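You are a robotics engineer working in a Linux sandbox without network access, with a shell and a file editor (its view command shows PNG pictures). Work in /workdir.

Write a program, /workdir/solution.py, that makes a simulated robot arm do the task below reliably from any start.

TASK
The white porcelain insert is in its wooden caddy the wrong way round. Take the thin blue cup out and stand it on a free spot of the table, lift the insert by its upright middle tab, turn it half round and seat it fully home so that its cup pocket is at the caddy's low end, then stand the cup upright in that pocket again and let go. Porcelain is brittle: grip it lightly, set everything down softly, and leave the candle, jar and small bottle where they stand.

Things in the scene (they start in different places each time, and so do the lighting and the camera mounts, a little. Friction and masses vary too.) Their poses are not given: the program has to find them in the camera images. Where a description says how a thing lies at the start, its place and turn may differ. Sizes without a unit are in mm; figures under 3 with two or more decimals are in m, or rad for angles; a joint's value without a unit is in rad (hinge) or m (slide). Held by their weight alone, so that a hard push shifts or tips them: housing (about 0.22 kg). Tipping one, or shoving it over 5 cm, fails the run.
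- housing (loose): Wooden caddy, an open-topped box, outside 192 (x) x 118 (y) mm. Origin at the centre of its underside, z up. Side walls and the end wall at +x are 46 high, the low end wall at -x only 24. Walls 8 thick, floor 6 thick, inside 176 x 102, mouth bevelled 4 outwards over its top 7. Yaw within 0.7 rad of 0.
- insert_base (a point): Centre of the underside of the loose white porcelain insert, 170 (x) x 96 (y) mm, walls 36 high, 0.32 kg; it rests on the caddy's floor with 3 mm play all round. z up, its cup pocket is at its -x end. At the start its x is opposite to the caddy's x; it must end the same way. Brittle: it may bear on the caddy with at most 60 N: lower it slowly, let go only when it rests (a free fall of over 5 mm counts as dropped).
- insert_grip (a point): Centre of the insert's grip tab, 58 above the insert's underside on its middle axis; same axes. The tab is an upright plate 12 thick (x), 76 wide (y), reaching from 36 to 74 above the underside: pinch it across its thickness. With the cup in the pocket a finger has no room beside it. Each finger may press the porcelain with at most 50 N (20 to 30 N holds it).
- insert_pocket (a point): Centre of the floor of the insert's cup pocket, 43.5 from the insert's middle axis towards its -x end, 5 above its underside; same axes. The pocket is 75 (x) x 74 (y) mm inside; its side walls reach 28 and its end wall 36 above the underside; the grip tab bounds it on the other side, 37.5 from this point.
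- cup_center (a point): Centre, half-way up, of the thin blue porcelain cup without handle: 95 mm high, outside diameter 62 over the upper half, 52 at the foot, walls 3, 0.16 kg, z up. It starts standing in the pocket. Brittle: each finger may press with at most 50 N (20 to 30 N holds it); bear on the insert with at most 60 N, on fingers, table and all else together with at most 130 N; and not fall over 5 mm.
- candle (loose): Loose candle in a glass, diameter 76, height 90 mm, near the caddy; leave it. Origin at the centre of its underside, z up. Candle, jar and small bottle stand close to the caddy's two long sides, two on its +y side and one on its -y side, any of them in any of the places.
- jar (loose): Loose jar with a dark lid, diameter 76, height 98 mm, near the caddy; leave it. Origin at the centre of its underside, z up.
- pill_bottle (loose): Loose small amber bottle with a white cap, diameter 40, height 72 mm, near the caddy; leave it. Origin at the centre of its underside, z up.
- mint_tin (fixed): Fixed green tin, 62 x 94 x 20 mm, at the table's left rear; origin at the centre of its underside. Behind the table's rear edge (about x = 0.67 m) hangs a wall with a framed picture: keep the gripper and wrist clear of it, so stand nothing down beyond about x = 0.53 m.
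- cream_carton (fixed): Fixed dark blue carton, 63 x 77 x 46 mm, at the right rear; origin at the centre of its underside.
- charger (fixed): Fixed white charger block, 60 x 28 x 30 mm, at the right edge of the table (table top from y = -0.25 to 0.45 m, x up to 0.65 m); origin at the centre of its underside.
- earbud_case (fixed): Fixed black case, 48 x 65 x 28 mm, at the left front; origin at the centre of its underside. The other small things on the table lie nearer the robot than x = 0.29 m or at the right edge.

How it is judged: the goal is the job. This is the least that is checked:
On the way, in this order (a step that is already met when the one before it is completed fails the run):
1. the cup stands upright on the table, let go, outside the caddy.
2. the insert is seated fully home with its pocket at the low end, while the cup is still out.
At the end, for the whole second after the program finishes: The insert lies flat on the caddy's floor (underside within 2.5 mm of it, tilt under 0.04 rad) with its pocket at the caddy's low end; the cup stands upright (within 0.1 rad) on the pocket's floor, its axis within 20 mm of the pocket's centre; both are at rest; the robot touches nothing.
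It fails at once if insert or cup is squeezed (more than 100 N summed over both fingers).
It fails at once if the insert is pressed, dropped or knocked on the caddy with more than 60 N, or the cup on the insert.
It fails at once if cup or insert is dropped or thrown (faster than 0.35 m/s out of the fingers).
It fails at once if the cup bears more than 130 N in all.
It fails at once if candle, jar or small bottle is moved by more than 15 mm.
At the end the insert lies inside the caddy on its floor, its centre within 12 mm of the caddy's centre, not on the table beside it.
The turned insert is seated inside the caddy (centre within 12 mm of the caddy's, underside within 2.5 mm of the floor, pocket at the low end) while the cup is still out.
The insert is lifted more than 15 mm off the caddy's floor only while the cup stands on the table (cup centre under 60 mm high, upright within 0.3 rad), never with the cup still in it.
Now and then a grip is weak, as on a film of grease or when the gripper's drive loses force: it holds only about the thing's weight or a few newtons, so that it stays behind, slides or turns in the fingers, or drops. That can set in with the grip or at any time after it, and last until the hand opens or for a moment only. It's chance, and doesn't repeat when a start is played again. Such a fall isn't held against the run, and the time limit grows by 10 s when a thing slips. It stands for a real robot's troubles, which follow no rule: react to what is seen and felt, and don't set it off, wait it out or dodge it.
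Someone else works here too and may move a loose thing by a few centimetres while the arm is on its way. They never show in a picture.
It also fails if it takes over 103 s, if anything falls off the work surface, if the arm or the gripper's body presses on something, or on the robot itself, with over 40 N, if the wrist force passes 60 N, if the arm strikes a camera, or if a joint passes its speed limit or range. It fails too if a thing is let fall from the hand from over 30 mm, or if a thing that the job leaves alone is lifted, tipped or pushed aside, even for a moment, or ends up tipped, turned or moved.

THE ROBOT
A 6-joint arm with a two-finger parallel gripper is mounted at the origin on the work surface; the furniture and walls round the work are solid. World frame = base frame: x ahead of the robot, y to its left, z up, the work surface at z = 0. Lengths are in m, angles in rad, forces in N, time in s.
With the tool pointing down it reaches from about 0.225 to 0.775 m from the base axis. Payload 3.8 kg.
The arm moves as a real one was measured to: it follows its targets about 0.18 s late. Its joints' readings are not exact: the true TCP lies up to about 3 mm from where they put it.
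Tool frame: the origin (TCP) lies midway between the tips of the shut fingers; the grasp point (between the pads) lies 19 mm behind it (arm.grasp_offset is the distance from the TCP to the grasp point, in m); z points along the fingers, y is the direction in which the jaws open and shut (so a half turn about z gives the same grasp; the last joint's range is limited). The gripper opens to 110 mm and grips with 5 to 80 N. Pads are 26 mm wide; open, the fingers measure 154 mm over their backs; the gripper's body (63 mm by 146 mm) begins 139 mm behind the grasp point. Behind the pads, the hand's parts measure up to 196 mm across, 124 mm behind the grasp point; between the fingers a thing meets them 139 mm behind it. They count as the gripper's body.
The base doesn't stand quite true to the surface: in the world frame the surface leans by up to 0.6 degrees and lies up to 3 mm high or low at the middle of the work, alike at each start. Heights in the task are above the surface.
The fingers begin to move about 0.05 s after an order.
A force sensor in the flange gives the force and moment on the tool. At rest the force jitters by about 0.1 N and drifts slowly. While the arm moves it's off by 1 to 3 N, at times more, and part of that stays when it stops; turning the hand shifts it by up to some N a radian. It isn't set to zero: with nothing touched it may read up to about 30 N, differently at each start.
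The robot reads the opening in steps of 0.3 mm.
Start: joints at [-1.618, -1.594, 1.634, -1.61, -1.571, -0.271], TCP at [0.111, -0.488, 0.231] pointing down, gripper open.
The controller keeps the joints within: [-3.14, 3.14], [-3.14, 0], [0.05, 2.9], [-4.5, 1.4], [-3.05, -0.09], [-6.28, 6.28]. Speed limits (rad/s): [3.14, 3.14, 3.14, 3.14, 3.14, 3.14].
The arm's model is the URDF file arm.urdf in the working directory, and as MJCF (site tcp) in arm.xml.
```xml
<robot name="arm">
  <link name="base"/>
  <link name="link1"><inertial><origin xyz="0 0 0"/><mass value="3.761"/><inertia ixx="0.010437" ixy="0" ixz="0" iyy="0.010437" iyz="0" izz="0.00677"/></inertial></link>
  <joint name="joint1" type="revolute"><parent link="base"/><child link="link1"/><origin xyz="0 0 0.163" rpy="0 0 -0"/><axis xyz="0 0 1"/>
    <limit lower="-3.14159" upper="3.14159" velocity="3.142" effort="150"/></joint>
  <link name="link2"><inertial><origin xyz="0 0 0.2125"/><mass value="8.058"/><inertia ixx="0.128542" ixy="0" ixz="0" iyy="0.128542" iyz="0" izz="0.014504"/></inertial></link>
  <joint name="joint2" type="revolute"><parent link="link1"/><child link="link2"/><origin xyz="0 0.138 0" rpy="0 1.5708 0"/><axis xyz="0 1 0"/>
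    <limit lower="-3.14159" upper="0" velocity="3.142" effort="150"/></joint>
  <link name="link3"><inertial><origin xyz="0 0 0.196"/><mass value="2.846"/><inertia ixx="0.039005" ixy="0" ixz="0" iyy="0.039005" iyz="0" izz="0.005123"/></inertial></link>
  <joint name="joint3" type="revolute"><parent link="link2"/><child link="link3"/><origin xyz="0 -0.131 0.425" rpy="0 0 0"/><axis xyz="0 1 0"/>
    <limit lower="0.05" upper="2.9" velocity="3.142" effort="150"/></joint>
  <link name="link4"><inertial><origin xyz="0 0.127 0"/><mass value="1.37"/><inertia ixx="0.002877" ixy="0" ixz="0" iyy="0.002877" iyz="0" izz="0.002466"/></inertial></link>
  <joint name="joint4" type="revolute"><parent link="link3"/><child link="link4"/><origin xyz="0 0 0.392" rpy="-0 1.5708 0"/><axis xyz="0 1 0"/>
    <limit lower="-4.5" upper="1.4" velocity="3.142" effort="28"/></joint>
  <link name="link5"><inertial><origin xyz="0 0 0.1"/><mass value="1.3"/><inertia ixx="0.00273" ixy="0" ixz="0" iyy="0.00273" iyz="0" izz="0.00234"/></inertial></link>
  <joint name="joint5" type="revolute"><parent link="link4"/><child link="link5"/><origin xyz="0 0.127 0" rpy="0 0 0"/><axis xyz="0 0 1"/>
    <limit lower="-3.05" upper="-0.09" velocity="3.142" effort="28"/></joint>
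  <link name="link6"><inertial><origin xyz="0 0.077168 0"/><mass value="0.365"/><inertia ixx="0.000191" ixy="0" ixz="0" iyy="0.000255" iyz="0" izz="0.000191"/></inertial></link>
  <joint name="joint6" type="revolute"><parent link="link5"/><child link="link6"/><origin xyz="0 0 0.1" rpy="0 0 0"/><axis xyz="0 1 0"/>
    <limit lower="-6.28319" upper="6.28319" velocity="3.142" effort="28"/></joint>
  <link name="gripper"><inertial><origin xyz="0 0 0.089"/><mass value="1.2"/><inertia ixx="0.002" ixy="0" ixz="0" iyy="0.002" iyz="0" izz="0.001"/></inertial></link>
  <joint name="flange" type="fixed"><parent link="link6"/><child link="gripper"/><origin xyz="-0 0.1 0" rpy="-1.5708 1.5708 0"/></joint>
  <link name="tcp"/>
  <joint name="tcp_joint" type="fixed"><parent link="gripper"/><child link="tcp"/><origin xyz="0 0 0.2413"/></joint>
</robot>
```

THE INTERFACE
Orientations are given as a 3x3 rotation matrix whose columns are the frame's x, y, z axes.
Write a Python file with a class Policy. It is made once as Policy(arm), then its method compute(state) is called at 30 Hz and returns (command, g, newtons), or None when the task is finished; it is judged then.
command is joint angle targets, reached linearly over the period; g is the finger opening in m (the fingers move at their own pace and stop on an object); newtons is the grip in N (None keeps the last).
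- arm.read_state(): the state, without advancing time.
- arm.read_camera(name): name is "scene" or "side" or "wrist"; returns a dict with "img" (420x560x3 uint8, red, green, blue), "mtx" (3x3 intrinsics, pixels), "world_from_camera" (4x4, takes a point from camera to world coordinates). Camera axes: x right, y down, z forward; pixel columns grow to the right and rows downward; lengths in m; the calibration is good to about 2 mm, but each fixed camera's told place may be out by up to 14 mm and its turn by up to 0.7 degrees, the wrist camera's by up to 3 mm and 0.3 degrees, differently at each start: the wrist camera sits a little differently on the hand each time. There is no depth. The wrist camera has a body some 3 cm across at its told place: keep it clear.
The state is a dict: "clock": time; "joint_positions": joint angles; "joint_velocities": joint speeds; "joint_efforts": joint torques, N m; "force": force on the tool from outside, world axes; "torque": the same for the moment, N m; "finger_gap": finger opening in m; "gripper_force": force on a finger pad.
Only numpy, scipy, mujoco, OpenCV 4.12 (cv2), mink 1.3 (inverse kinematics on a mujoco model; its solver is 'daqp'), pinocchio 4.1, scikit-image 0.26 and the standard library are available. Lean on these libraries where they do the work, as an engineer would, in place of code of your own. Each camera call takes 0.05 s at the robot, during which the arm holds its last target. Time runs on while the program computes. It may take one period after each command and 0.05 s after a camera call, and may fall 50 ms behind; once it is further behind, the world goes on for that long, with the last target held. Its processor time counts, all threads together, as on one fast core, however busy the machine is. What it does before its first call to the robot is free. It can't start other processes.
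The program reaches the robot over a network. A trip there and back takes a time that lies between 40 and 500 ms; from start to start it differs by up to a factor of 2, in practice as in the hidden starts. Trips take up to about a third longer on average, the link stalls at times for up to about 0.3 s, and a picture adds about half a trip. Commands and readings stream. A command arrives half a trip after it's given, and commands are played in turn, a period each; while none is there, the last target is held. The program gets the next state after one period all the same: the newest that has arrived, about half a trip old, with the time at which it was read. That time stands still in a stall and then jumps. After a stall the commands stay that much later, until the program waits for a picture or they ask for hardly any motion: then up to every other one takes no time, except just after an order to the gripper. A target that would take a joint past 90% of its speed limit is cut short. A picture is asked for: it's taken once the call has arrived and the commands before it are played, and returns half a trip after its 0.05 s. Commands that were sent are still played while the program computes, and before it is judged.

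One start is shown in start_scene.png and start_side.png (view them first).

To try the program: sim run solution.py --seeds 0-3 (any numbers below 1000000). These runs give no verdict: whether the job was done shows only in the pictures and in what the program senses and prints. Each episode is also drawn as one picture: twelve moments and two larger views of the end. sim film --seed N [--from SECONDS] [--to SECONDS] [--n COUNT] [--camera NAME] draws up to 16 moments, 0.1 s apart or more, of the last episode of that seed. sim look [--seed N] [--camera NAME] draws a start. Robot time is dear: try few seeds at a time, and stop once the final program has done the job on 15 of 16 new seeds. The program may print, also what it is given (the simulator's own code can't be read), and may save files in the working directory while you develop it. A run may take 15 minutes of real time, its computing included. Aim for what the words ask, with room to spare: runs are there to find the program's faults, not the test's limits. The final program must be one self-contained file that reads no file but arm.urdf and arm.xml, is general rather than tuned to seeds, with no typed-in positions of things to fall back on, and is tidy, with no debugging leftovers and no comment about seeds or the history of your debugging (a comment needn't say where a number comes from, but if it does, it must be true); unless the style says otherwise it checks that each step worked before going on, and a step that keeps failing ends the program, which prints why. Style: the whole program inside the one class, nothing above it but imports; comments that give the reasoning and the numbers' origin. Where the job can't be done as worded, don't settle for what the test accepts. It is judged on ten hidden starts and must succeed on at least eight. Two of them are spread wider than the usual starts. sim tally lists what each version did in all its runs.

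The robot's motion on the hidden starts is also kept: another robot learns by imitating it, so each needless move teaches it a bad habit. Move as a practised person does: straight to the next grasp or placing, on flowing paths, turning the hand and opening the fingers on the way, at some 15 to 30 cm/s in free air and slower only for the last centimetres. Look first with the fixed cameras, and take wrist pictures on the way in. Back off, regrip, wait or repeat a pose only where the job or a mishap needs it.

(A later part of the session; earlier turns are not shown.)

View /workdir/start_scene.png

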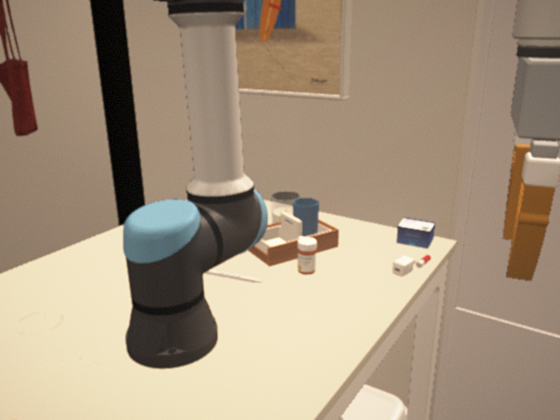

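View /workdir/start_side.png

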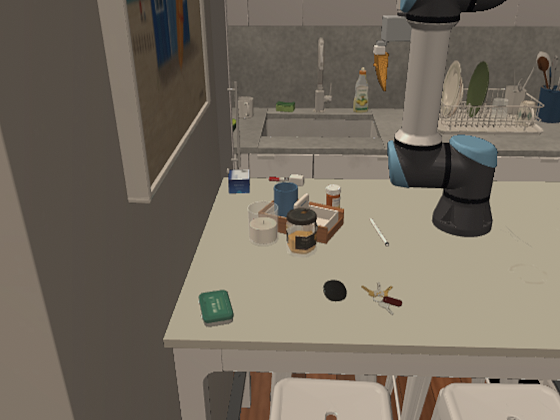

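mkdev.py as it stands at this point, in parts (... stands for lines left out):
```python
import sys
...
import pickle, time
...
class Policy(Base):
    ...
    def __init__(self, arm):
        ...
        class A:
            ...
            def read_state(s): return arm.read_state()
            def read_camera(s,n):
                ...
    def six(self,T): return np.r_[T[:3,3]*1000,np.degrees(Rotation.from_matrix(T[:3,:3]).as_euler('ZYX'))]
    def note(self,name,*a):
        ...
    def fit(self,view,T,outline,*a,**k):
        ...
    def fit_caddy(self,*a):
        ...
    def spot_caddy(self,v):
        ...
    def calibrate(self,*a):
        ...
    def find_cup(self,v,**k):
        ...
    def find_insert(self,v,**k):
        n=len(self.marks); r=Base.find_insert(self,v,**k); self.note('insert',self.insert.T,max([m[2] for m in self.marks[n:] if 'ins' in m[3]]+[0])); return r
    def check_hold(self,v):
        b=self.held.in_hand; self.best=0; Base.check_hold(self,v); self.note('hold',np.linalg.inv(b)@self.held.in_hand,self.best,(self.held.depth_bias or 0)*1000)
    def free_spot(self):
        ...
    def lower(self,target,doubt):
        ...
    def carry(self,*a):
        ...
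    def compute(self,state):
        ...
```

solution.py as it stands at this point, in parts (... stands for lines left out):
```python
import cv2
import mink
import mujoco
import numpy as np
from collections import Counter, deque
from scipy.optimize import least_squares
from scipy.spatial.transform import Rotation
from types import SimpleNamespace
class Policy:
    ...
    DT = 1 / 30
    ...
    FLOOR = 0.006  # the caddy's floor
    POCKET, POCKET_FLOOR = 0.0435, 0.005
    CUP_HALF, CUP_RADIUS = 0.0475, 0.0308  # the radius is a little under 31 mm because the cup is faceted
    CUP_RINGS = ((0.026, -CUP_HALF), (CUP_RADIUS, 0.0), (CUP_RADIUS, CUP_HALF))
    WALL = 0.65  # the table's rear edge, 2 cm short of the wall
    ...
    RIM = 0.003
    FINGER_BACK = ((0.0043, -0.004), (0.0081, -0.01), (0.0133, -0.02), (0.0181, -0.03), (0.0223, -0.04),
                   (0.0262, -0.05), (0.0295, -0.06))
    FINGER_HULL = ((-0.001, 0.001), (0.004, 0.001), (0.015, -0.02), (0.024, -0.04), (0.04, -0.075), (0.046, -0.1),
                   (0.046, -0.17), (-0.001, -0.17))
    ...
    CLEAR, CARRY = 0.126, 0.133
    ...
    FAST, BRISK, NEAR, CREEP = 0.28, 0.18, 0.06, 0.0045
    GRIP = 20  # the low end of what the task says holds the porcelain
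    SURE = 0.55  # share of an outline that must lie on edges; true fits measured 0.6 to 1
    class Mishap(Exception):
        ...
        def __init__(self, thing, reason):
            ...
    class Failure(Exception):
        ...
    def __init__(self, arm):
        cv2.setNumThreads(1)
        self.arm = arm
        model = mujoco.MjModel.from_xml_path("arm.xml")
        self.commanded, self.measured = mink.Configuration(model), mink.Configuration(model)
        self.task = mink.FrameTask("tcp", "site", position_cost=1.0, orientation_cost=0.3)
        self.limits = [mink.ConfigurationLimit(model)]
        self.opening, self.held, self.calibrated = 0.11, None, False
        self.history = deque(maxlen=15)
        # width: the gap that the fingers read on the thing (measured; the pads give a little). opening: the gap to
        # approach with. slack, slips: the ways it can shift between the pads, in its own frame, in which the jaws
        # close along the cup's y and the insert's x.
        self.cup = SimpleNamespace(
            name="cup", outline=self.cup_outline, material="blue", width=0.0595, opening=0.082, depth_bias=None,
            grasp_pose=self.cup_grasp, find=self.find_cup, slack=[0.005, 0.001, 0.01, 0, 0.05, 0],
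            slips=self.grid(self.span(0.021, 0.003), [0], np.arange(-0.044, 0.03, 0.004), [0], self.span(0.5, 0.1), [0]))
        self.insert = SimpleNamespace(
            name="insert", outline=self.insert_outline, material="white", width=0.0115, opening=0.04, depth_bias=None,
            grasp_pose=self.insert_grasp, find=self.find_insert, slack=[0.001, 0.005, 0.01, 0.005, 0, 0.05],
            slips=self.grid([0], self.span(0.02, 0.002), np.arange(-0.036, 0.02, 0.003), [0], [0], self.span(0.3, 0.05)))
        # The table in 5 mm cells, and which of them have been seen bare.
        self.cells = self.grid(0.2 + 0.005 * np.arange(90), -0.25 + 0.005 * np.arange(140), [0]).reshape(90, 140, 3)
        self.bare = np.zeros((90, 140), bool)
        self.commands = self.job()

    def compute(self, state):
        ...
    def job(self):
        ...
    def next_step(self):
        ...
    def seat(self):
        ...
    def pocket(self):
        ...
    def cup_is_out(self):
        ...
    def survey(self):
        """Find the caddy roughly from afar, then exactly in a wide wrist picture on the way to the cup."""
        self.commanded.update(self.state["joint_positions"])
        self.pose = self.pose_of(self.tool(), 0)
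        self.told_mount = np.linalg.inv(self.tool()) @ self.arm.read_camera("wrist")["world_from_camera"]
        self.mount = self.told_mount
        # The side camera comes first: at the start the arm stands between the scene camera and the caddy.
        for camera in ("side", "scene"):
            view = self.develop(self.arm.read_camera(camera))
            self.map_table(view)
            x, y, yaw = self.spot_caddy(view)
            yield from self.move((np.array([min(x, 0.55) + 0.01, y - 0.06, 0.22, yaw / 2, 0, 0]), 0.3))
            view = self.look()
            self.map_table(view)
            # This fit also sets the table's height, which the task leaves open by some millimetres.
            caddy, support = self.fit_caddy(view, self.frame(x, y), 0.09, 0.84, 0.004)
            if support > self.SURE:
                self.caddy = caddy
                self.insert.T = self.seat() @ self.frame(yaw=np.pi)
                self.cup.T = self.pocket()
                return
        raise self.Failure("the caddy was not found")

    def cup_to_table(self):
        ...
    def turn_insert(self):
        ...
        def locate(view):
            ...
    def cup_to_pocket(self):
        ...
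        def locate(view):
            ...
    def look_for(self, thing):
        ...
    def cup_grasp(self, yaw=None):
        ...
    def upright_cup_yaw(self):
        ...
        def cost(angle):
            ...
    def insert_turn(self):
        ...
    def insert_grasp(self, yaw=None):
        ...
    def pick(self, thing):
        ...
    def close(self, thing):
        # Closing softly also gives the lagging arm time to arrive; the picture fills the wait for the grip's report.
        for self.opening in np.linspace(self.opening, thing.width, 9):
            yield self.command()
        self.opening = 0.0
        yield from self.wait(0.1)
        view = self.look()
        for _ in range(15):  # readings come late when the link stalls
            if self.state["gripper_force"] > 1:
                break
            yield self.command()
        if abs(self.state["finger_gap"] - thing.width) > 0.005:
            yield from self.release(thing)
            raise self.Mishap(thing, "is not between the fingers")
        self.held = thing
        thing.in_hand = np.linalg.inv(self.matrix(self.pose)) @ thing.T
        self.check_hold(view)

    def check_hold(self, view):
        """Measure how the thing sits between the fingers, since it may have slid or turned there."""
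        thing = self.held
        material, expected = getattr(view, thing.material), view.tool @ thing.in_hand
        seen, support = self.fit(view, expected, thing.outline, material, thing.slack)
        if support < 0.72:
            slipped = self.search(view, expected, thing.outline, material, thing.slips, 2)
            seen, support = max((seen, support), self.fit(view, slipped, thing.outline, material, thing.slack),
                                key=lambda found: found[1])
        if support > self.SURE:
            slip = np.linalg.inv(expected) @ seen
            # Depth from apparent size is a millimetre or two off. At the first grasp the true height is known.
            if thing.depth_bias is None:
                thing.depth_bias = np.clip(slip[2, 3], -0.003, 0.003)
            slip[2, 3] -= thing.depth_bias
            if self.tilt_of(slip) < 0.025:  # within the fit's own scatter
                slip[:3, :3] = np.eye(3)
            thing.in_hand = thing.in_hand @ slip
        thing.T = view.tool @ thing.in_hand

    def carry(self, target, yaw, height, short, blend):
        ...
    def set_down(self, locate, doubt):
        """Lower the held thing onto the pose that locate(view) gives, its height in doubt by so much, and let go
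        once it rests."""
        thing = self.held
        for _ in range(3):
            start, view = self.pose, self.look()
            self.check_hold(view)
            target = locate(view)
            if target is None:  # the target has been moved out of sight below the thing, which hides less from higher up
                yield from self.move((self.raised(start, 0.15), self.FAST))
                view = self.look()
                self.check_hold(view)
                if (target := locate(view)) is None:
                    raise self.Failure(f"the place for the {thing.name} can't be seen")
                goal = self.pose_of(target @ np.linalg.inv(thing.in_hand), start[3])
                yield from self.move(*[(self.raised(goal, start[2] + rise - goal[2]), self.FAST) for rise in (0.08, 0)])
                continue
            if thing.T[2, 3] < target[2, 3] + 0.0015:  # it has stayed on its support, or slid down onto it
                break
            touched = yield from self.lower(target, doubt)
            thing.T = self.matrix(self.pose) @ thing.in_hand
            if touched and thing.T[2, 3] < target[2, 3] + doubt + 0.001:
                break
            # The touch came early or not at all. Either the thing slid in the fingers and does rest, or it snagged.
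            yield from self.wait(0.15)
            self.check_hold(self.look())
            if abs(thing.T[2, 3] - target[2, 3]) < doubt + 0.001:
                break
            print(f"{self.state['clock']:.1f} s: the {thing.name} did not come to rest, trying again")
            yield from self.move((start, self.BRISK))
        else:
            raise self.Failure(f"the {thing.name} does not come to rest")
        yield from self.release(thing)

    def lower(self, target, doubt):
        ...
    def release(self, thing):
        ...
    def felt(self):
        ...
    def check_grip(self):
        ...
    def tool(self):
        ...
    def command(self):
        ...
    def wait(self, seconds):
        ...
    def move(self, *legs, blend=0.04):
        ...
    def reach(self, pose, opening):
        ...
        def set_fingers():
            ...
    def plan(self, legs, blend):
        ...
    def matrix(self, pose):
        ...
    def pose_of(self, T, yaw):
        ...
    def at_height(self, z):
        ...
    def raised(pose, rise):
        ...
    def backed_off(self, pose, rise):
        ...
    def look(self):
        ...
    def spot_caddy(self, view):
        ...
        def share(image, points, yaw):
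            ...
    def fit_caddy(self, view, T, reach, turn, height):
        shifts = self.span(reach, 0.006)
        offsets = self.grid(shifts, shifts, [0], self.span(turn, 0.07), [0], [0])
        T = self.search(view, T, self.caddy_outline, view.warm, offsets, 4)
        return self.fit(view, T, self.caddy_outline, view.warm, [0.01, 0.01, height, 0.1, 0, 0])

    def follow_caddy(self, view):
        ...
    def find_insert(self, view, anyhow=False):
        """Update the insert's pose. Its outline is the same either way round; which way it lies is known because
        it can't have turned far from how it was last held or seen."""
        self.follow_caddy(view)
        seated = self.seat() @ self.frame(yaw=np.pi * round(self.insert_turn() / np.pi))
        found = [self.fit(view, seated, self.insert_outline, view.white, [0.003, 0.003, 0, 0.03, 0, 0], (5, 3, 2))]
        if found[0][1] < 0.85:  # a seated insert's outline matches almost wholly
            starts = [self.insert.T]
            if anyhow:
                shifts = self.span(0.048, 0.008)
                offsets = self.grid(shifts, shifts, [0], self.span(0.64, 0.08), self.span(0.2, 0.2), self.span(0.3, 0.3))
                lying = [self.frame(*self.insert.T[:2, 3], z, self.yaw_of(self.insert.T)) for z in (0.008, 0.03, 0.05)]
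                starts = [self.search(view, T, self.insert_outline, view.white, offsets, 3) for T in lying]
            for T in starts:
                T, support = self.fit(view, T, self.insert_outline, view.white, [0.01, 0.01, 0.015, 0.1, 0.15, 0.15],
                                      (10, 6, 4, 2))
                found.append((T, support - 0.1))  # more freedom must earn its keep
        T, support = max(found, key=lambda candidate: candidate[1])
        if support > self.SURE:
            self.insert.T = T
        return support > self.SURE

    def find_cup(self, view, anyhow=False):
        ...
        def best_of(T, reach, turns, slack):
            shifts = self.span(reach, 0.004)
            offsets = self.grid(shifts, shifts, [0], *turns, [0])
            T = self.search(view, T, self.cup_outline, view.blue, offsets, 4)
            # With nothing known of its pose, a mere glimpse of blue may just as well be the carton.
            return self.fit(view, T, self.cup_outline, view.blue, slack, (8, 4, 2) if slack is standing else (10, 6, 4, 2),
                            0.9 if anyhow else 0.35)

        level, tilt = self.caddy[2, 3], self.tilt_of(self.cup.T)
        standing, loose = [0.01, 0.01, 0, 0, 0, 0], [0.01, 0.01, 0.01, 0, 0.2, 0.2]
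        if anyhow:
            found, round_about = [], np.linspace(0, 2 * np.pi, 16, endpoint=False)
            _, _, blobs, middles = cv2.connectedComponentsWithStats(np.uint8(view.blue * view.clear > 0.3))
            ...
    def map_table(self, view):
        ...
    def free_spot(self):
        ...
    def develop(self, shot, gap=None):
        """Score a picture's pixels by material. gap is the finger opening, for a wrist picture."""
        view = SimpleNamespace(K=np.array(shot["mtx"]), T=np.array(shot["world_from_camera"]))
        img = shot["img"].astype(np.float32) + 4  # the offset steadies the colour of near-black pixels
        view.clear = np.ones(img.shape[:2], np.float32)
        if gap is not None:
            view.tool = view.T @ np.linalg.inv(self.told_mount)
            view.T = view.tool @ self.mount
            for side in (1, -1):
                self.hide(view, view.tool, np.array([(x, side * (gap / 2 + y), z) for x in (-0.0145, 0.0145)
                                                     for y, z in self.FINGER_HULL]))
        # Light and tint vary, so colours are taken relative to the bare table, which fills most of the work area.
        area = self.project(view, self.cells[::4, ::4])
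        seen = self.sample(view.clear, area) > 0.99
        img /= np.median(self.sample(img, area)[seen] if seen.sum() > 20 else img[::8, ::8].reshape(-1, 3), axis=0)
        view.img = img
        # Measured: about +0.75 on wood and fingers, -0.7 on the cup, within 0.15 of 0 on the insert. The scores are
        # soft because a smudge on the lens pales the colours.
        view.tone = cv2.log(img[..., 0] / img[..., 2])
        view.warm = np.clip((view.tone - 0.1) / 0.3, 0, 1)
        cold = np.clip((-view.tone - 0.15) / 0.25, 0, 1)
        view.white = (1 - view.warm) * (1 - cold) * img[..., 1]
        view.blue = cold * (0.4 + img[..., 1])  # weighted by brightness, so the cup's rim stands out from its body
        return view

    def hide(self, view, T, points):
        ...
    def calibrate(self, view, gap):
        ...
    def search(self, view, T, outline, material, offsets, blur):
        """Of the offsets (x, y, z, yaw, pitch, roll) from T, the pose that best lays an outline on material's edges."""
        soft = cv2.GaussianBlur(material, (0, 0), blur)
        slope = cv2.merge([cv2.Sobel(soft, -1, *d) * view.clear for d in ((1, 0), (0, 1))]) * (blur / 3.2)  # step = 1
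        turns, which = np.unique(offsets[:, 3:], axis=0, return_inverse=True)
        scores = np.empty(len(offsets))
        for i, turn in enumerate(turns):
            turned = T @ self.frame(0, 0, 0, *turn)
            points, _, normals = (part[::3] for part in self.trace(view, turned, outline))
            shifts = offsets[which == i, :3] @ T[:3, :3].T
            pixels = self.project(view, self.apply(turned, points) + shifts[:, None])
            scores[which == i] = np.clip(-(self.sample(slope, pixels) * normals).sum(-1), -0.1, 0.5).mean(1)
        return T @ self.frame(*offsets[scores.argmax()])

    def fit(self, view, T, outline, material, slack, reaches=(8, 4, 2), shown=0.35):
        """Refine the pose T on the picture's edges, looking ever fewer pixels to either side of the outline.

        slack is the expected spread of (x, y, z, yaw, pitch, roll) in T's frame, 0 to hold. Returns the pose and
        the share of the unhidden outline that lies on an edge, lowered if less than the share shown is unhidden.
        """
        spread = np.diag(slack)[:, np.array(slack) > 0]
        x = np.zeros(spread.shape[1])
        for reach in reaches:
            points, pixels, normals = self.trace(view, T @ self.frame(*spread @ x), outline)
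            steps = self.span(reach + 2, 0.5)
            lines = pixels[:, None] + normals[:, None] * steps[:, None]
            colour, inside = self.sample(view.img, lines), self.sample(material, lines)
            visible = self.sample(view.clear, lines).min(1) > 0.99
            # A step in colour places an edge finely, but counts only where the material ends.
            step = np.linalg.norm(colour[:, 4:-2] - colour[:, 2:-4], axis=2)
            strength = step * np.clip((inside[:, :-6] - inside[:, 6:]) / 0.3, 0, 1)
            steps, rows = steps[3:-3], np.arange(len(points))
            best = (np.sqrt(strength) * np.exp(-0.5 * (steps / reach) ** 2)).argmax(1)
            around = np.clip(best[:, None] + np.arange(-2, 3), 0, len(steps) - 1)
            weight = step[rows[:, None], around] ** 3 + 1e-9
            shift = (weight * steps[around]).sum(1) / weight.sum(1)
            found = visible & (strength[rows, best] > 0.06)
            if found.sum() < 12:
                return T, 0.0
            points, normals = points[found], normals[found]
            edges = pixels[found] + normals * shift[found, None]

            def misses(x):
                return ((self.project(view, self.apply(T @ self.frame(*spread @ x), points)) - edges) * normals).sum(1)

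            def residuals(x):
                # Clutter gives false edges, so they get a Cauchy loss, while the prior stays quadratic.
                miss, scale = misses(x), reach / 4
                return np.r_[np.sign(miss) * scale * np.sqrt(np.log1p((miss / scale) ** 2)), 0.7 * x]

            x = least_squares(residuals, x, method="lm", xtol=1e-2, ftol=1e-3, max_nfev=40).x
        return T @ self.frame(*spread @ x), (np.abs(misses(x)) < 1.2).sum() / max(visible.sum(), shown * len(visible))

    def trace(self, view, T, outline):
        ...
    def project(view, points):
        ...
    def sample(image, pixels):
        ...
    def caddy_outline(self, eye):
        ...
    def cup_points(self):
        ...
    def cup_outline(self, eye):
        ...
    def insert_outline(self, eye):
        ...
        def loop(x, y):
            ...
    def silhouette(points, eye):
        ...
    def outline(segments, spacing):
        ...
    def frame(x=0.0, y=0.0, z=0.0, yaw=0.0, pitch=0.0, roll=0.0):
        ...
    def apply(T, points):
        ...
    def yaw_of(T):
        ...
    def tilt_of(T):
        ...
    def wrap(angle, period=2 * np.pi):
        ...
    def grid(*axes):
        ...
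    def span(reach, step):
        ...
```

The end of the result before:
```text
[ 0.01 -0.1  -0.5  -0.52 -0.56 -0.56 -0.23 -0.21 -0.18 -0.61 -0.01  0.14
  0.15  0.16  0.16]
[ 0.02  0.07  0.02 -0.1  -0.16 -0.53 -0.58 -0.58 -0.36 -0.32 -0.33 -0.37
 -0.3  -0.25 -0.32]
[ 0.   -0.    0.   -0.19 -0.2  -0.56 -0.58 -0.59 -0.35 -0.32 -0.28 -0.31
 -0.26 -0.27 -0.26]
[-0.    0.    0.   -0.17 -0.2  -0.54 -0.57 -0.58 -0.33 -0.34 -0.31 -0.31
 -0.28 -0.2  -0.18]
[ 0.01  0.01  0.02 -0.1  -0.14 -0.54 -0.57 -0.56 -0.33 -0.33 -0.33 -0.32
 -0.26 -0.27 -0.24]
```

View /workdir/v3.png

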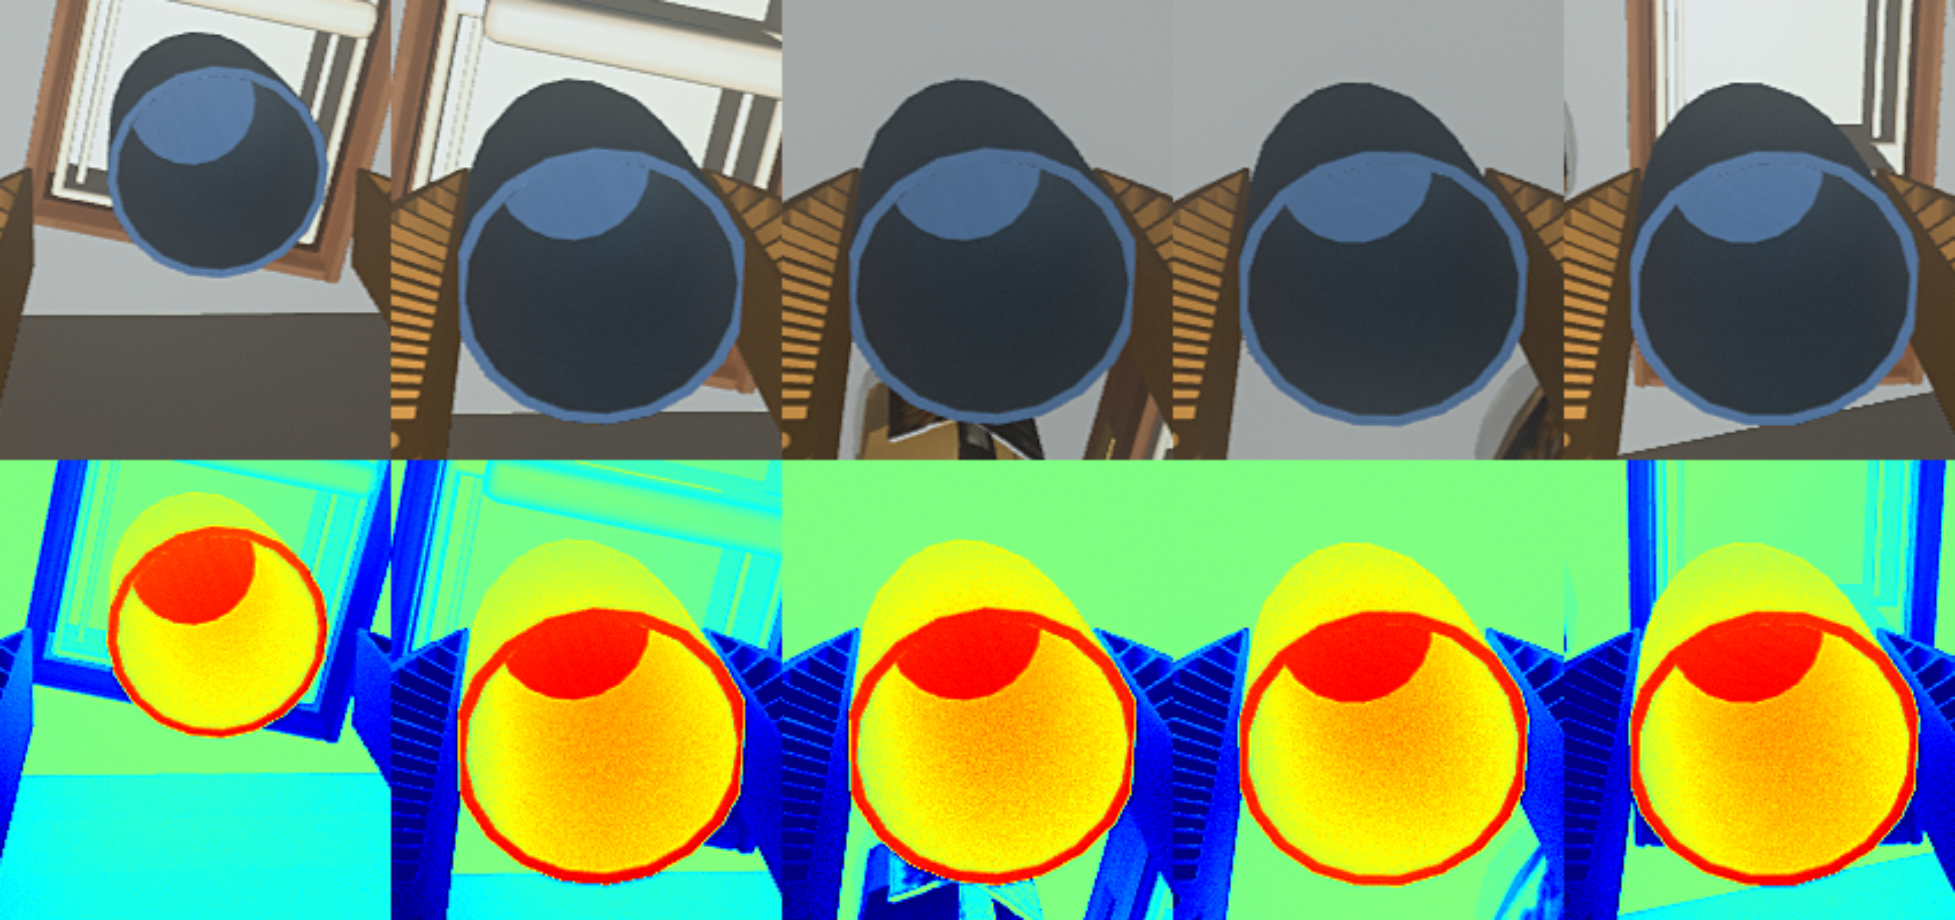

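```bash
cd /workdir; mv data/r_* old/; cp solution.py prev.py; python - <<'E'
s=open('solution.py').read()
def rep(a,b):
    global s
    assert s.count(a)==1,a
    s=s.replace(a,b)
rep('''        view.blue = cold * (0.4 + img[..., 1])  # weighted by brightness, so the cup's rim stands out from its body
''','''        # Weighting by brightness makes the cup's rim stand out from its body. Glare leaves the shaded body hardly
        # any colour, so what is dark and at all cool counts too, at a lower score.
        shaded = np.clip((0.7 - img[..., 1]) / 0.2, 0, 1) * np.clip((0.06 - view.tone) / 0.12, 0, 1)
        view.blue = np.maximum(cold * (0.4 + img[..., 1]), 0.4 * shaded)
''')
rep("view.blue * view.clear > 0.3","view.blue * view.clear > 0.45")
rep('''            seen, support = max((seen, support), self.fit(view, slipped, thing.outline, material, thing.slack),
                                key=lambda found: found[1])
''','''            slipped, better = self.fit(view, slipped, thing.outline, material, thing.slack)
            if better > max(support + 0.15, 0.7):  # a far slip is rare, so it needs clear evidence
                seen, support = slipped, better
''')
rep("np.abs(misses(x)) < 1.2","np.abs(misses(x)) < 1.5")
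open('solution.py','w').write(s)
E
cat > replay.py <<'E'
import pickle,glob,sys,importlib,cv2,numpy as np
from types import SimpleNamespace as NS
from scipy.spatial.transform import Rotation
np.set_printoptions(precision=2,suppress=True,linewidth=200)
P=importlib.import_module(sys.argv[1]).Policy
def veil(sh,k):
    im=sh['img'].astype(np.float32); b=cv2.resize(cv2.GaussianBlur(cv2.resize(im,(70,52)),(0,0),9),(560,420))
    return dict(sh,img=np.uint8((1-k)*im+k*b))
for k in (0,.2,.35):
  R={n:[] for n in ('cup','ins','slipcup','slipins','find','caddy','cal')}
  for f in sorted(glob.glob('old/r_*')):
    if f.endswith(('457646.pkl','510600.pkl')): continue
    d=pickle.load(open(f,'rb')); p=P(NS(grasp_offset=.0189)); p.state=d['shots'][0][2]; p.told_mount=p.mount=np.linalg.inv(p.tool())@d['shots'][0][1]['world_from_camera']
    x,y,_=p.spot_caddy(p.develop(d['shots'][1][1])); _,sh,st=d['shots'][2]
    v=p.develop(sh,st['finger_gap']); p.calibrate(v,st['finger_gap']); C0,_=p.fit_caddy(v,p.frame(x,y),.09,.84,.004); m0=p.mount; p.mount=p.told_mount
    v=p.develop(veil(sh,k),st['finger_gap']); p.calibrate(v,st['finger_gap']); C,s=p.fit_caddy(v,p.frame(x,y),.09,.84,.004); R['caddy'].append((s,*np.abs(C-C0)[:3,3]*1000)); R['cal'].append((1,*np.abs(p.mount-m0)[:3,3]*1000))
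    p.caddy=C; p.insert.T=p.seat()@p.frame(yaw=np.pi); p.cup.T=p.pocket()
    sups=[]; fit=p.fit
    def f2(*a,**kw): r=fit(*a,**kw); sups.append(r[1]); return r
    p.fit=f2
    _,sh,st=d['shots'][3]; T0=p.cup.T; p.find_cup(p.develop(veil(sh,k),st['finger_gap'])); R['find'].append((sups[0],*np.abs(p.cup.T-T0)[:3,3]*1000))
    for i,(n,sh,st) in enumerate(d['shots']):
        if st['gripper_force']<15 or (f.endswith('671209.pkl') and i>14): continue
        cup=st['finger_gap']>.03; t=p.cup if cup else p.insert; v=p.develop(veil(sh,k),st['finger_gap']); p.held=t
        H=np.linalg.inv(p.matrix((0,0,.004,0,0,0) if cup else (0,0,.037,-np.pi/2,0,0)))
        for name,D in (('',np.eye(4)),('slip',p.frame(0.004*cup,0.006*(not cup),.02,0,.15*cup,.08*(not cup)))):
            t.in_hand=H@D; t.depth_bias=0.; sups.clear(); p.check_hold(v); e=np.linalg.inv(H)@t.in_hand
            R[name+('cup' if cup else 'ins')].append((max(sups),*np.abs(e[:3,3])*1000,np.degrees(p.tilt_of(e))))
  print('veil',k)
  for n,r in R.items():
    r=np.array(r); print(' ',n,len(r),'support min/5%/med',np.percentile(r[:,0],[0,5,50]),'err95',np.percentile(r[:,1:],95,axis=0),'max',r[:,1:].max(0),'>5mm',(r[:,1:4].max(1)>5).sum())
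E
python replay.py prev & python replay.py solution > o2; wait; cat o2
```

```text
veil 0
  cup 69 support min/5%/med [0.46 0.73 0.81] err95 [2.   0.27 3.2  0.  ] max [16.94  1.42 11.04 15.33] >5mm 2
  ins 43 support min/5%/med [0.88 0.94 0.99] err95 [0.38 1.44 2.28 0.  ] max [0.78 1.58 2.59 0.  ] >5mm 0
  slipcup 69 support min/5%/med [0.59 0.73 0.82] err95 [20.9   1.06 14.   17.76] max [21.43  1.32 20.83 17.9 ] >5mm 45
  slipins 43 support min/5%/med [0.74 0.83 0.84] err95 [2.47 1.77 7.85 1.86] max [2.71 4.29 8.86 4.58] >5mm 20
  find 18 support min/5%/med [0.58 0.76 0.85] err95 [4.33 5.53 0.  ] max [4.59 5.54 0.  ] >5mm 2
  caddy 18 support min/5%/med [0.79 0.89 0.94] err95 [0. 0. 0.] max [0. 0. 0.] >5mm 0
  cal 18 support min/5%/med [1. 1. 1.] err95 [0. 0. 0.] max [0. 0. 0.] >5mm 0
veil 0.2
  cup 69 support min/5%/med [0.4  0.54 0.81] err95 [17.9   1.06 10.73 16.25] max [19.91  1.44 12.46 17.03] >5mm 13
  ins 43 support min/5%/med [0.86 0.87 0.99] err95 [0.38 1.43 2.29 0.  ] max [0.78 1.57 2.61 0.  ] >5mm 0
  slipcup 69 support min/5%/med [0.62 0.75 0.81] err95 [21.35  0.94 14.54 17.86] max [21.73  1.12 20.85 17.93] >5mm 66
  slipins 43 support min/5%/med [0.77 0.82 0.84] err95 [2.67 1.86 8.24 1.42] max [3.03 4.38 8.96 1.96] >5mm 21
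  find 18 support min/5%/med [0.53 0.55 0.84] err95 [4.05 5.54 0.  ] max [4.58 5.55 0.  ] >5mm 2
  caddy 18 support min/5%/med [0.79 0.89 0.94] err95 [0.09 0.09 0.09] max [0.28 0.24 0.16] >5mm 0
  cal 18 support min/5%/med [1. 1. 1.] err95 [0.05 0.04 0.05] max [0.16 0.16 0.16] >5mm 0
veil 0.35
  cup 69 support min/5%/med [0.4  0.41 0.8 ] err95 [19.89  1.13 12.43 17.06] max [20.55  1.19 14.54 18.08] >5mm 28
  ins 43 support min/5%/med [0.79 0.82 0.99] err95 [0.38 1.43 2.24 0.  ] max [0.79 1.57 2.48 0.  ] >5mm 0
  slipcup 69 support min/5%/med [0.57 0.63 0.81] err95 [21.36  1.1  14.57 17.85] max [21.7   1.19 20.83 17.93] >5mm 69
  slipins 43 support min/5%/med [0.71 0.73 0.84] err95 [2.47 1.85 7.83 1.25] max [3.08 5.53 8.89 1.41] >5mm 20
  find 18 support min/5%/med [0.52 0.52 0.73] err95 [4.05 5.48 0.  ] max [4.59 5.49 0.  ] >5mm 2
  caddy 18 support min/5%/med [0.79 0.89 0.94] err95 [0.1  0.16 0.07] max [0.15 0.18 0.08] >5mm 0
  cal 18 support min/5%/med [1. 1. 1.] err95 [0.06 0.06 0.05] max [0.1  0.1  0.11] >5mm 0
veil 0
  cup 69 support min/5%/med [0.79 0.82 0.87] err95 [1.99 0.26 3.18 0.  ] max [2.34 0.84 4.74 0.  ] >5mm 0
  ins 43 support min/5%/med [0.88 0.94 1.  ] err95 [0.38 1.44 2.28 0.  ] max [0.78 1.58 2.59 0.  ] >5mm 0
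  slipcup 69 support min/5%/med [0.69 0.76 0.87] err95 [20.9   0.88 16.22 17.76] max [21.43  1.15 20.83 17.9 ] >5mm 48
  slipins 43 support min/5%/med [0.74 0.83 0.85] err95 [2.47 1.77 7.85 1.86] max [2.71 4.29 8.86 4.58] >5mm 20
  find 18 support min/5%/med [0.86 0.87 0.92] err95 [4.15 5.53 0.  ] max [4.57 5.54 0.  ] >5mm 2
  caddy 18 support min/5%/med [0.84 0.9  0.94] err95 [0. 0. 0.] max [0. 0. 0.] >5mm 0
  cal 18 support min/5%/med [1. 1. 1.] err95 [0. 0. 0.] max [0. 0. 0.] >5mm 0
veil 0.2
  cup 69 support min/5%/med [0.79 0.82 0.87] err95 [1.99 0.26 3.18 0.  ] max [2.35 0.83 4.73 0.  ] >5mm 0
  ins 43 support min/5%/med [0.86 0.87 1.  ] err95 [0.38 1.43 2.29 0.  ] max [0.78 1.57 2.61 0.  ] >5mm 0
  slipcup 69 support min/5%/med [0.7  0.81 0.86] err95 [21.35  1.02 15.26 17.86] max [21.73  1.12 20.85 17.93] >5mm 66
  slipins 43 support min/5%/med [0.77 0.82 0.84] err95 [2.67 1.86 8.24 1.42] max [3.03 4.38 8.96 1.96] >5mm 21
  find 18 support min/5%/med [0.87 0.88 0.92] err95 [4.16 5.53 0.  ] max [4.58 5.55 0.  ] >5mm 2
  caddy 18 support min/5%/med [0.85 0.9  0.94] err95 [0.09 0.09 0.09] max [0.28 0.24 0.16] >5mm 0
  cal 18 support min/5%/med [1. 1. 1.] err95 [0.05 0.04 0.05] max [0.16 0.16 0.16] >5mm 0
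veil 0.35
  cup 69 support min/5%/med [0.82 0.83 0.87] err95 [1.99 0.26 3.18 0.  ] max [2.52 0.9  3.43 0.  ] >5mm 0
  ins 43 support min/5%/med [0.79 0.82 1.  ] err95 [0.38 1.43 2.24 0.  ] max [0.79 1.57 2.48 0.  ] >5mm 0
  slipcup 69 support min/5%/med [0.66 0.71 0.85] err95 [21.36  1.1  20.   17.85] max [21.7   1.42 32.7  17.93] >5mm 69
  slipins 43 support min/5%/med [0.71 0.73 0.84] err95 [2.47 1.85 7.83 1.25] max [3.08 5.53 8.89 1.41] >5mm 20
  find 18 support min/5%/med [0.87 0.87 0.92] err95 [4.17 5.53 0.  ] max [4.58 5.55 0.  ] >5mm 2
  caddy 18 support min/5%/med [0.88 0.9  0.94] err95 [0.1  0.16 0.07] max [0.15 0.18 0.08] >5mm 0
  cal 18 support min/5%/med [1. 1. 1.] err95 [0.06 0.06 0.05] max [0.1  0.1  0.11] >5mm 0
```

```bash
cd /workdir; python - <<'E'
s=open('solution.py').read()
def rep(a,b):
    global s
    assert s.count(a)==1,a
    s=s.replace(a,b)
a=s.index("        material, expected = getattr"); b=s.index("        if support > self.SURE:\n            slip =")
s=s[:a]+'''        (coarse, fine), expected = (getattr(view, name) for name in thing.materials), view.tool @ thing.in_hand
        seen, support = self.fit(view, expected, thing.outline, fine, thing.slack)
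        slip = np.linalg.inv(expected) @ seen
        if support < thing.match or np.linalg.norm(slip[:3, 3]) > 0.005 or self.tilt_of(slip) > 0.04:
            # It has moved. Sliding and turning look much alike, so try the likeliest few ways in full.
            starts = self.search(view, expected, thing.outline, coarse, thing.slips, 1.5)[:4]
            seen, support = max((self.fit(view, T, thing.outline, fine, thing.slack, (5, 3, 2)) for T in starts),
                                key=lambda candidate: candidate[1])
'''+s[b:]
rep("        if support > self.SURE:\n            slip =","        if support > 0.7:\n            slip =")
rep('material="blue", width=0.0595, opening=0.082, depth_bias=None,\n            grasp_pose=self.cup_grasp, find=self.find_cup, ','materials=("cup", "blue"), match=0.75, width=0.0595, opening=0.082,\n            depth_bias=None, grasp_pose=self.cup_grasp, find=self.find_cup, ')
rep('material="white", width=0.0115, opening=0.04, depth_bias=None,\n            grasp_pose=self.insert_grasp, find=self.find_insert, ','materials=("white", "white"), match=0.9, width=0.0115, opening=0.04,\n            depth_bias=None, grasp_pose=self.insert_grasp, find=self.find_insert, ')
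rep("0.4 * shaded)\n","0.4 * shaded)\n        view.cup = np.minimum(view.blue / 0.5, 1)  # without the rim, which a coarse search may take for the foot\n")
a=s.index('        """Of the offsets'); b=s.index("    def fit(")
s=s[:a]+'''        """Try offsets (x, y, z, yaw, pitch, roll) from T for how well they lay an outline on a material's edges.
        Returns the best pose for each turn among them, the best of all first."""
        soft = cv2.GaussianBlur(material, (0, 0), blur)
        slope = cv2.merge([cv2.Sobel(soft, -1, *d) * view.clear for d in ((1, 0), (0, 1))]) * (blur / 3.2)  # step = 1
        turns, which = np.unique(offsets[:, 3:], axis=0, return_inverse=True)
        found = []
        for i, turn in enumerate(turns):
            turned = T @ self.frame(0, 0, 0, *turn)
            points, _, normals = (part[::3] for part in self.trace(view, turned, outline))
            shifts = offsets[which == i, :3] @ T[:3, :3].T
            pixels = self.project(view, self.apply(turned, points) + shifts[:, None])
            scores = np.clip(-(self.sample(slope, pixels) * normals).sum(-1), -0.1, 0.5).mean(1)
            turned[:3, 3] += shifts[scores.argmax()]
            found.append((turned, scores.max()))
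        return [pose for pose, _ in sorted(found, key=lambda candidate: -candidate[1])]

'''+s[b:]
rep("view.warm, offsets, 4)","view.warm, offsets, 4)[0]")
rep("view.white, offsets, 3) for","view.white, offsets, 3)[0] for")
rep("view.blue, offsets, 4)","view.cup, offsets, 4)[0]")
open('solution.py','w').write(s)
r=open('replay.py').read()
r=r.replace("'slipins','find'","'slipins','slidecup','slideins','find'").replace("(('',np.eye(4)),","(('',np.eye(4)),('slide',p.frame(z=.008+.01*(i%3))),").replace(".15*cup,.08*(not cup)",".15*cup*(-1)**i,.08*(not cup)*(-1)**i").replace("(0,.2,.35)","(float(sys.argv[2]),)")
open('replay.py','w').write(r)
E
python replay.py solution 0 & python replay.py solution .3 > o2; wait; cat o2
```

```text
veil 0.0
  cup 69 support min/5%/med [0.81 0.83 0.87] err95 [1.71 0.25 3.18 0.  ] max [ 2.22  0.29 11.13  0.  ] >5mm 1
  ins 43 support min/5%/med [0.89 0.94 1.  ] err95 [0.38 1.44 2.28 0.  ] max [0.78 1.58 2.59 0.  ] >5mm 0
  slipcup 69 support min/5%/med [0.82 0.84 0.88] err95 [18.35  0.76 10.65 16.55] max [29.07  1.27 12.21 30.38] >5mm 8
  slipins 43 support min/5%/med [0.85 0.89 1.  ] err95 [0.35 4.35 2.28 0.74] max [0.78 5.52 2.6  0.81] >5mm 2
  slidecup 69 support min/5%/med [0.82 0.84 0.88] err95 [1.71 0.26 3.19 0.  ] max [ 2.18  0.42 11.13  0.  ] >5mm 1
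  slideins 43 support min/5%/med [0.89 0.93 1.  ] err95 [0.38 1.52 2.29 0.  ] max [0.78 5.45 2.62 0.  ] >5mm 1
  find 18 support min/5%/med [0.87 0.87 0.92] err95 [4.15 5.53 0.  ] max [4.57 5.54 0.  ] >5mm 2
  caddy 18 support min/5%/med [0.84 0.9  0.94] err95 [0. 0. 0.] max [0. 0. 0.] >5mm 0
  cal 18 support min/5%/med [1. 1. 1.] err95 [0. 0. 0.] max [0. 0. 0.] >5mm 0
veil 0.3
  cup 69 support min/5%/med [0.81 0.83 0.87] err95 [1.99 0.26 3.18 0.  ] max [2.46 0.87 3.85 0.  ] >5mm 0
  ins 43 support min/5%/med [0.82 0.85 1.  ] err95 [0.38 4.32 2.27 0.  ] max [0.79 4.44 2.58 0.  ] >5mm 0
  slipcup 69 support min/5%/med [0.68 0.82 0.88] err95 [19.51  0.95 11.67 17.22] max [29.09  1.27 20.   30.33] >5mm 13
  slipins 43 support min/5%/med [0.75 0.77 0.99] err95 [0.35 4.86 2.28 0.75] max [0.78 5.54 2.58 0.88] >5mm 2
  slidecup 69 support min/5%/med [0.81 0.83 0.88] err95 [20.45  0.26 13.09 17.32] max [21.66  0.3  14.04 18.28] >5mm 6
  slideins 43 support min/5%/med [0.76 0.81 0.99] err95 [0.37 4.77 2.27 0.  ] max [0.79 5.51 2.59 0.  ] >5mm 2
  find 18 support min/5%/med [0.87 0.88 0.92] err95 [4.17 5.53 0.  ] max [4.59 5.54 0.  ] >5mm 2
  caddy 18 support min/5%/med [0.86 0.9  0.94] err95 [0.1  0.13 0.11] max [0.13 0.14 0.14] >5mm 0
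  cal 18 support min/5%/med [1. 1. 1.] err95 [0.06 0.06 0.05] max [0.09 0.09 0.11] >5mm 0
```

```bash
cd /workdir; python - <<'E'
s=open('solution.py').read()
def rep(a,b):
    global s
    assert s.count(a)==1,a
    s=s.replace(a,b)
a=s.index("            # It has moved. Sliding"); b=s.index("        if support > 0.7:\n            slip =")
s=s[:a]+'''            # It has moved. Sliding and turning look much alike, so fit the likeliest few ways and keep the one that
            # explains the greatest length of edge.
            starts = self.search(view, expected, thing.outline, coarse, thing.slips, 1.5)[:5]
            fits = [(seen, support)] + [self.fit(view, T, thing.outline, fine, thing.slack, (5, 3, 2)) for T in starts]
            seen, support = max(fits, key=lambda fit: fit[1] * len(self.trace(view, fit[0], thing.outline)[0]))
'''+s[b:]
a=s.index("        # width: the gap"); b=s.index("        # The table in 5 mm")
s=s[:a]+'''        # materials: the picture's layers for a coarse search and a fine fit. match: the support that a true fit in the
        # hand reaches. width: the gap that the fingers read on the thing (measured; the pads give a little).
        # opening: the gap to approach with. slack, slips: how it can shift between the pads, in its own frame, in
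        # which the jaws close along the cup's y and the insert's x.
        self.cup = SimpleNamespace(
            name="cup", outline=self.cup_outline, grasp_pose=self.cup_grasp, find=self.find_cup, depth_bias=None,
            materials=("cup", "blue"), match=0.75, width=0.0595, opening=0.082, slack=[0.005, 0.001, 0.01, 0, 0.05, 0],
            slips=self.grid(self.span(0.02, 0.002), [0], self.span(0.042, 0.003), [0], self.span(0.48, 0.08), [0]))
        self.insert = SimpleNamespace(
            name="insert", outline=self.insert_outline, grasp_pose=self.insert_grasp, find=self.find_insert,
            depth_bias=None, materials=("white", "white"), match=0.9, width=0.0115, opening=0.04,
            slack=[0.001, 0.005, 0.01, 0.005, 0, 0.05],
            slips=self.grid([0], self.span(0.002, 0.002), self.span(0.036, 0.002), [0], [0], self.span(0.3, 0.03)))
        self.insert.slips[:, 1] += 0.056 * self.insert.slips[:, 5]  # it swings about the pads, 56 mm up
'''+s[b:]
open('solution.py','w').write(s)
r=open('replay.py').read()
r=r.replace("0.006*(not cup)","0.0045*(not cup)*(-1)**i")
open('replay.py','w').write(r)
E
python replay.py solution 0 & python replay.py solution .3 > o2; wait; cat o2
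```

```text
veil 0.0
  cup 69 support min/5%/med [0.81 0.83 0.87] err95 [1.71 0.25 3.18 0.  ] max [ 2.22  0.29 11.12  0.  ] >5mm 1
  ins 43 support min/5%/med [0.89 0.94 1.  ] err95 [0.38 1.44 2.28 0.  ] max [0.78 1.58 2.59 0.  ] >5mm 0
  slipcup 69 support min/5%/med [0.82 0.83 0.88] err95 [1.72 0.25 3.2  0.91] max [ 2.18  0.28 11.13  1.  ] >5mm 1
  slipins 43 support min/5%/med [0.89 0.94 1.  ] err95 [0.39 1.29 2.27 0.75] max [0.78 1.7  2.59 1.05] >5mm 0
  slidecup 69 support min/5%/med [0.83 0.84 0.88] err95 [1.74 0.24 3.19 0.  ] max [ 2.19  0.29 11.12  0.  ] >5mm 1
  slideins 43 support min/5%/med [0.89 0.95 1.  ] err95 [0.38 1.47 2.28 0.  ] max [0.77 1.58 2.59 0.  ] >5mm 0
  find 18 support min/5%/med [0.87 0.87 0.92] err95 [4.15 5.53 0.  ] max [4.57 5.54 0.  ] >5mm 2
  caddy 18 support min/5%/med [0.84 0.9  0.94] err95 [0. 0. 0.] max [0. 0. 0.] >5mm 0
  cal 18 support min/5%/med [1. 1. 1.] err95 [0. 0. 0.] max [0. 0. 0.] >5mm 0
veil 0.3
  cup 69 support min/5%/med [0.81 0.83 0.87] err95 [1.99 0.26 3.18 0.  ] max [2.46 0.87 3.85 0.  ] >5mm 0
  ins 43 support min/5%/med [0.82 0.85 1.  ] err95 [0.38 1.44 2.27 0.  ] max [0.79 1.58 2.56 0.  ] >5mm 0
  slipcup 69 support min/5%/med [0.81 0.82 0.88] err95 [1.72 0.25 3.17 0.92] max [ 2.15  0.28 11.13  1.01] >5mm 1
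  slipins 43 support min/5%/med [0.77 0.85 1.  ] err95 [0.39 1.7  2.29 0.7 ] max [0.79 4.41 2.56 0.84] >5mm 0
  slidecup 69 support min/5%/med [0.82 0.84 0.88] err95 [1.73 0.24 3.2  0.  ] max [ 2.16  0.28 11.12  0.  ] >5mm 1
  slideins 43 support min/5%/med [0.82 0.85 1.  ] err95 [0.37 1.53 2.29 0.  ] max [0.79 2.82 2.56 0.  ] >5mm 0
  find 18 support min/5%/med [0.87 0.88 0.92] err95 [4.17 5.53 0.  ] max [4.59 5.54 0.  ] >5mm 2
  caddy 18 support min/5%/med [0.86 0.9  0.94] err95 [0.1  0.13 0.11] max [0.13 0.14 0.14] >5mm 0
  cal 18 support min/5%/med [1. 1. 1.] err95 [0.06 0.06 0.05] max [0.09 0.09 0.11] >5mm 0
```

```bash
cd /workdir; python - <<'E'
s=open('solution.py').read()
def rep(a,b):
    global s
    assert s.count(a)==1,a
    s=s.replace(a,b)
a=s.index("    def check_hold("); b=s.index("        if support > 0.7:\n            slip =")
s=s[:a]+'''    def check_hold(self, view, carried=True):
        """Measure how the thing sits between the fingers; once carried, it may have slid or turned far there."""
        thing = self.held
        (coarse, fine), expected = (getattr(view, name) for name in thing.materials), view.tool @ thing.in_hand

        def length(fit):
            return fit[1] * len(self.trace(view, fit[0], thing.outline)[0])

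        seen, support = direct = self.fit(view, expected, thing.outline, fine, thing.slack)
        if carried:
            # Sliding and turning look much alike, so fit the likeliest few ways, and believe the best of them if it
            # explains a clearly greater length of edge.
            starts = self.search(view, expected, thing.outline, coarse, thing.slips, 1.5)[:4]
            slipped = max((self.fit(view, T, thing.outline, fine, thing.slack, (5, 2)) for T in starts), key=length)
            if length(slipped) > 1.03 * length(direct):
                seen, support = slipped
'''+s[b:]
rep("@ thing.T\n        self.check_hold(view)","@ thing.T\n        self.check_hold(view, carried=False)")
rep(" match=0.75,","");rep(" match=0.9,","")
rep('''        # materials: the picture's layers for a coarse search and a fine fit. match: the support that a true fit in the
        # hand reaches. width: the gap that the fingers read on the thing (measured; the pads give a little).
        # opening: the gap to approach with. slack, slips: how it can shift between the pads, in its own frame, in
        # which the jaws close along the cup's y and the insert's x.
''','''        # materials: the picture's layers for a coarse search and a fine fit. width: the gap that the fingers read on
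        # the thing (measured; the pads give a little). opening: the gap to approach with. slack, slips: how it can
        # shift between the pads, in its own frame, in which the jaws close along the cup's y and the insert's x.
''')
open('solution.py','w').write(s)
E
sed -i 's/def check_hold(self,v):/def check_hold(self,v,**k):/; s/Base.check_hold(self,v)/Base.check_hold(self,v,**k)/' mkdev.py
python replay.py solution 0 & python replay.py solution .3 > o2; wait; cat o2
```

```text
veil 0.0
  cup 69 support min/5%/med [0.82 0.84 0.88] err95 [1.71 0.25 3.18 0.  ] max [ 2.22  0.29 11.1   0.  ] >5mm 1
  ins 43 support min/5%/med [0.89 0.95 1.  ] err95 [0.38 1.44 2.28 0.  ] max [0.78 1.58 2.59 0.  ] >5mm 0
  slipcup 69 support min/5%/med [0.82 0.84 0.87] err95 [1.76 0.26 3.15 0.88] max [ 2.25  0.28 11.12  0.98] >5mm 1
  slipins 43 support min/5%/med [0.89 0.94 1.  ] err95 [0.39 1.29 2.27 0.82] max [0.78 1.7  2.59 1.05] >5mm 0
  slidecup 69 support min/5%/med [0.79 0.84 0.88] err95 [1.74 0.27 3.3  0.  ] max [ 2.25  0.32 11.11  0.  ] >5mm 1
  slideins 43 support min/5%/med [0.89 0.95 1.  ] err95 [0.37 1.48 2.27 0.  ] max [0.78 1.58 2.59 0.  ] >5mm 0
  find 18 support min/5%/med [0.87 0.87 0.92] err95 [4.15 5.53 0.  ] max [4.57 5.54 0.  ] >5mm 2
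  caddy 18 support min/5%/med [0.84 0.9  0.94] err95 [0. 0. 0.] max [0. 0. 0.] >5mm 0
  cal 18 support min/5%/med [1. 1. 1.] err95 [0. 0. 0.] max [0. 0. 0.] >5mm 0
veil 0.3
  cup 69 support min/5%/med [0.82 0.84 0.88] err95 [1.72 0.24 3.18 0.  ] max [ 2.17  0.3  11.11  0.  ] >5mm 1
  ins 43 support min/5%/med [0.82 0.84 1.  ] err95 [0.38 1.44 2.27 0.  ] max [0.79 1.58 2.57 0.  ] >5mm 0
  slipcup 69 support min/5%/med [0.82 0.84 0.87] err95 [2.04 0.25 3.23 0.94] max [29.84  0.28 11.14 31.52] >5mm 2
  slipins 43 support min/5%/med [0.76 0.84 1.  ] err95 [0.39 4.09 1.98 0.83] max [0.79 5.54 2.57 1.19] >5mm 1
  slidecup 69 support min/5%/med [0.79 0.83 0.88] err95 [1.74 0.26 3.2  0.  ] max [ 2.2   0.32 11.11  0.  ] >5mm 1
  slideins 43 support min/5%/med [0.82 0.84 1.  ] err95 [0.37 1.52 2.27 0.  ] max [0.79 2.82 2.55 0.  ] >5mm 0
  find 18 support min/5%/med [0.87 0.88 0.92] err95 [4.17 5.53 0.  ] max [4.59 5.54 0.  ] >5mm 2
  caddy 18 support min/5%/med [0.86 0.9  0.94] err95 [0.1  0.13 0.11] max [0.13 0.14 0.14] >5mm 0
  cal 18 support min/5%/med [1. 1. 1.] err95 [0.06 0.06 0.05] max [0.09 0.09 0.11] >5mm 0
```

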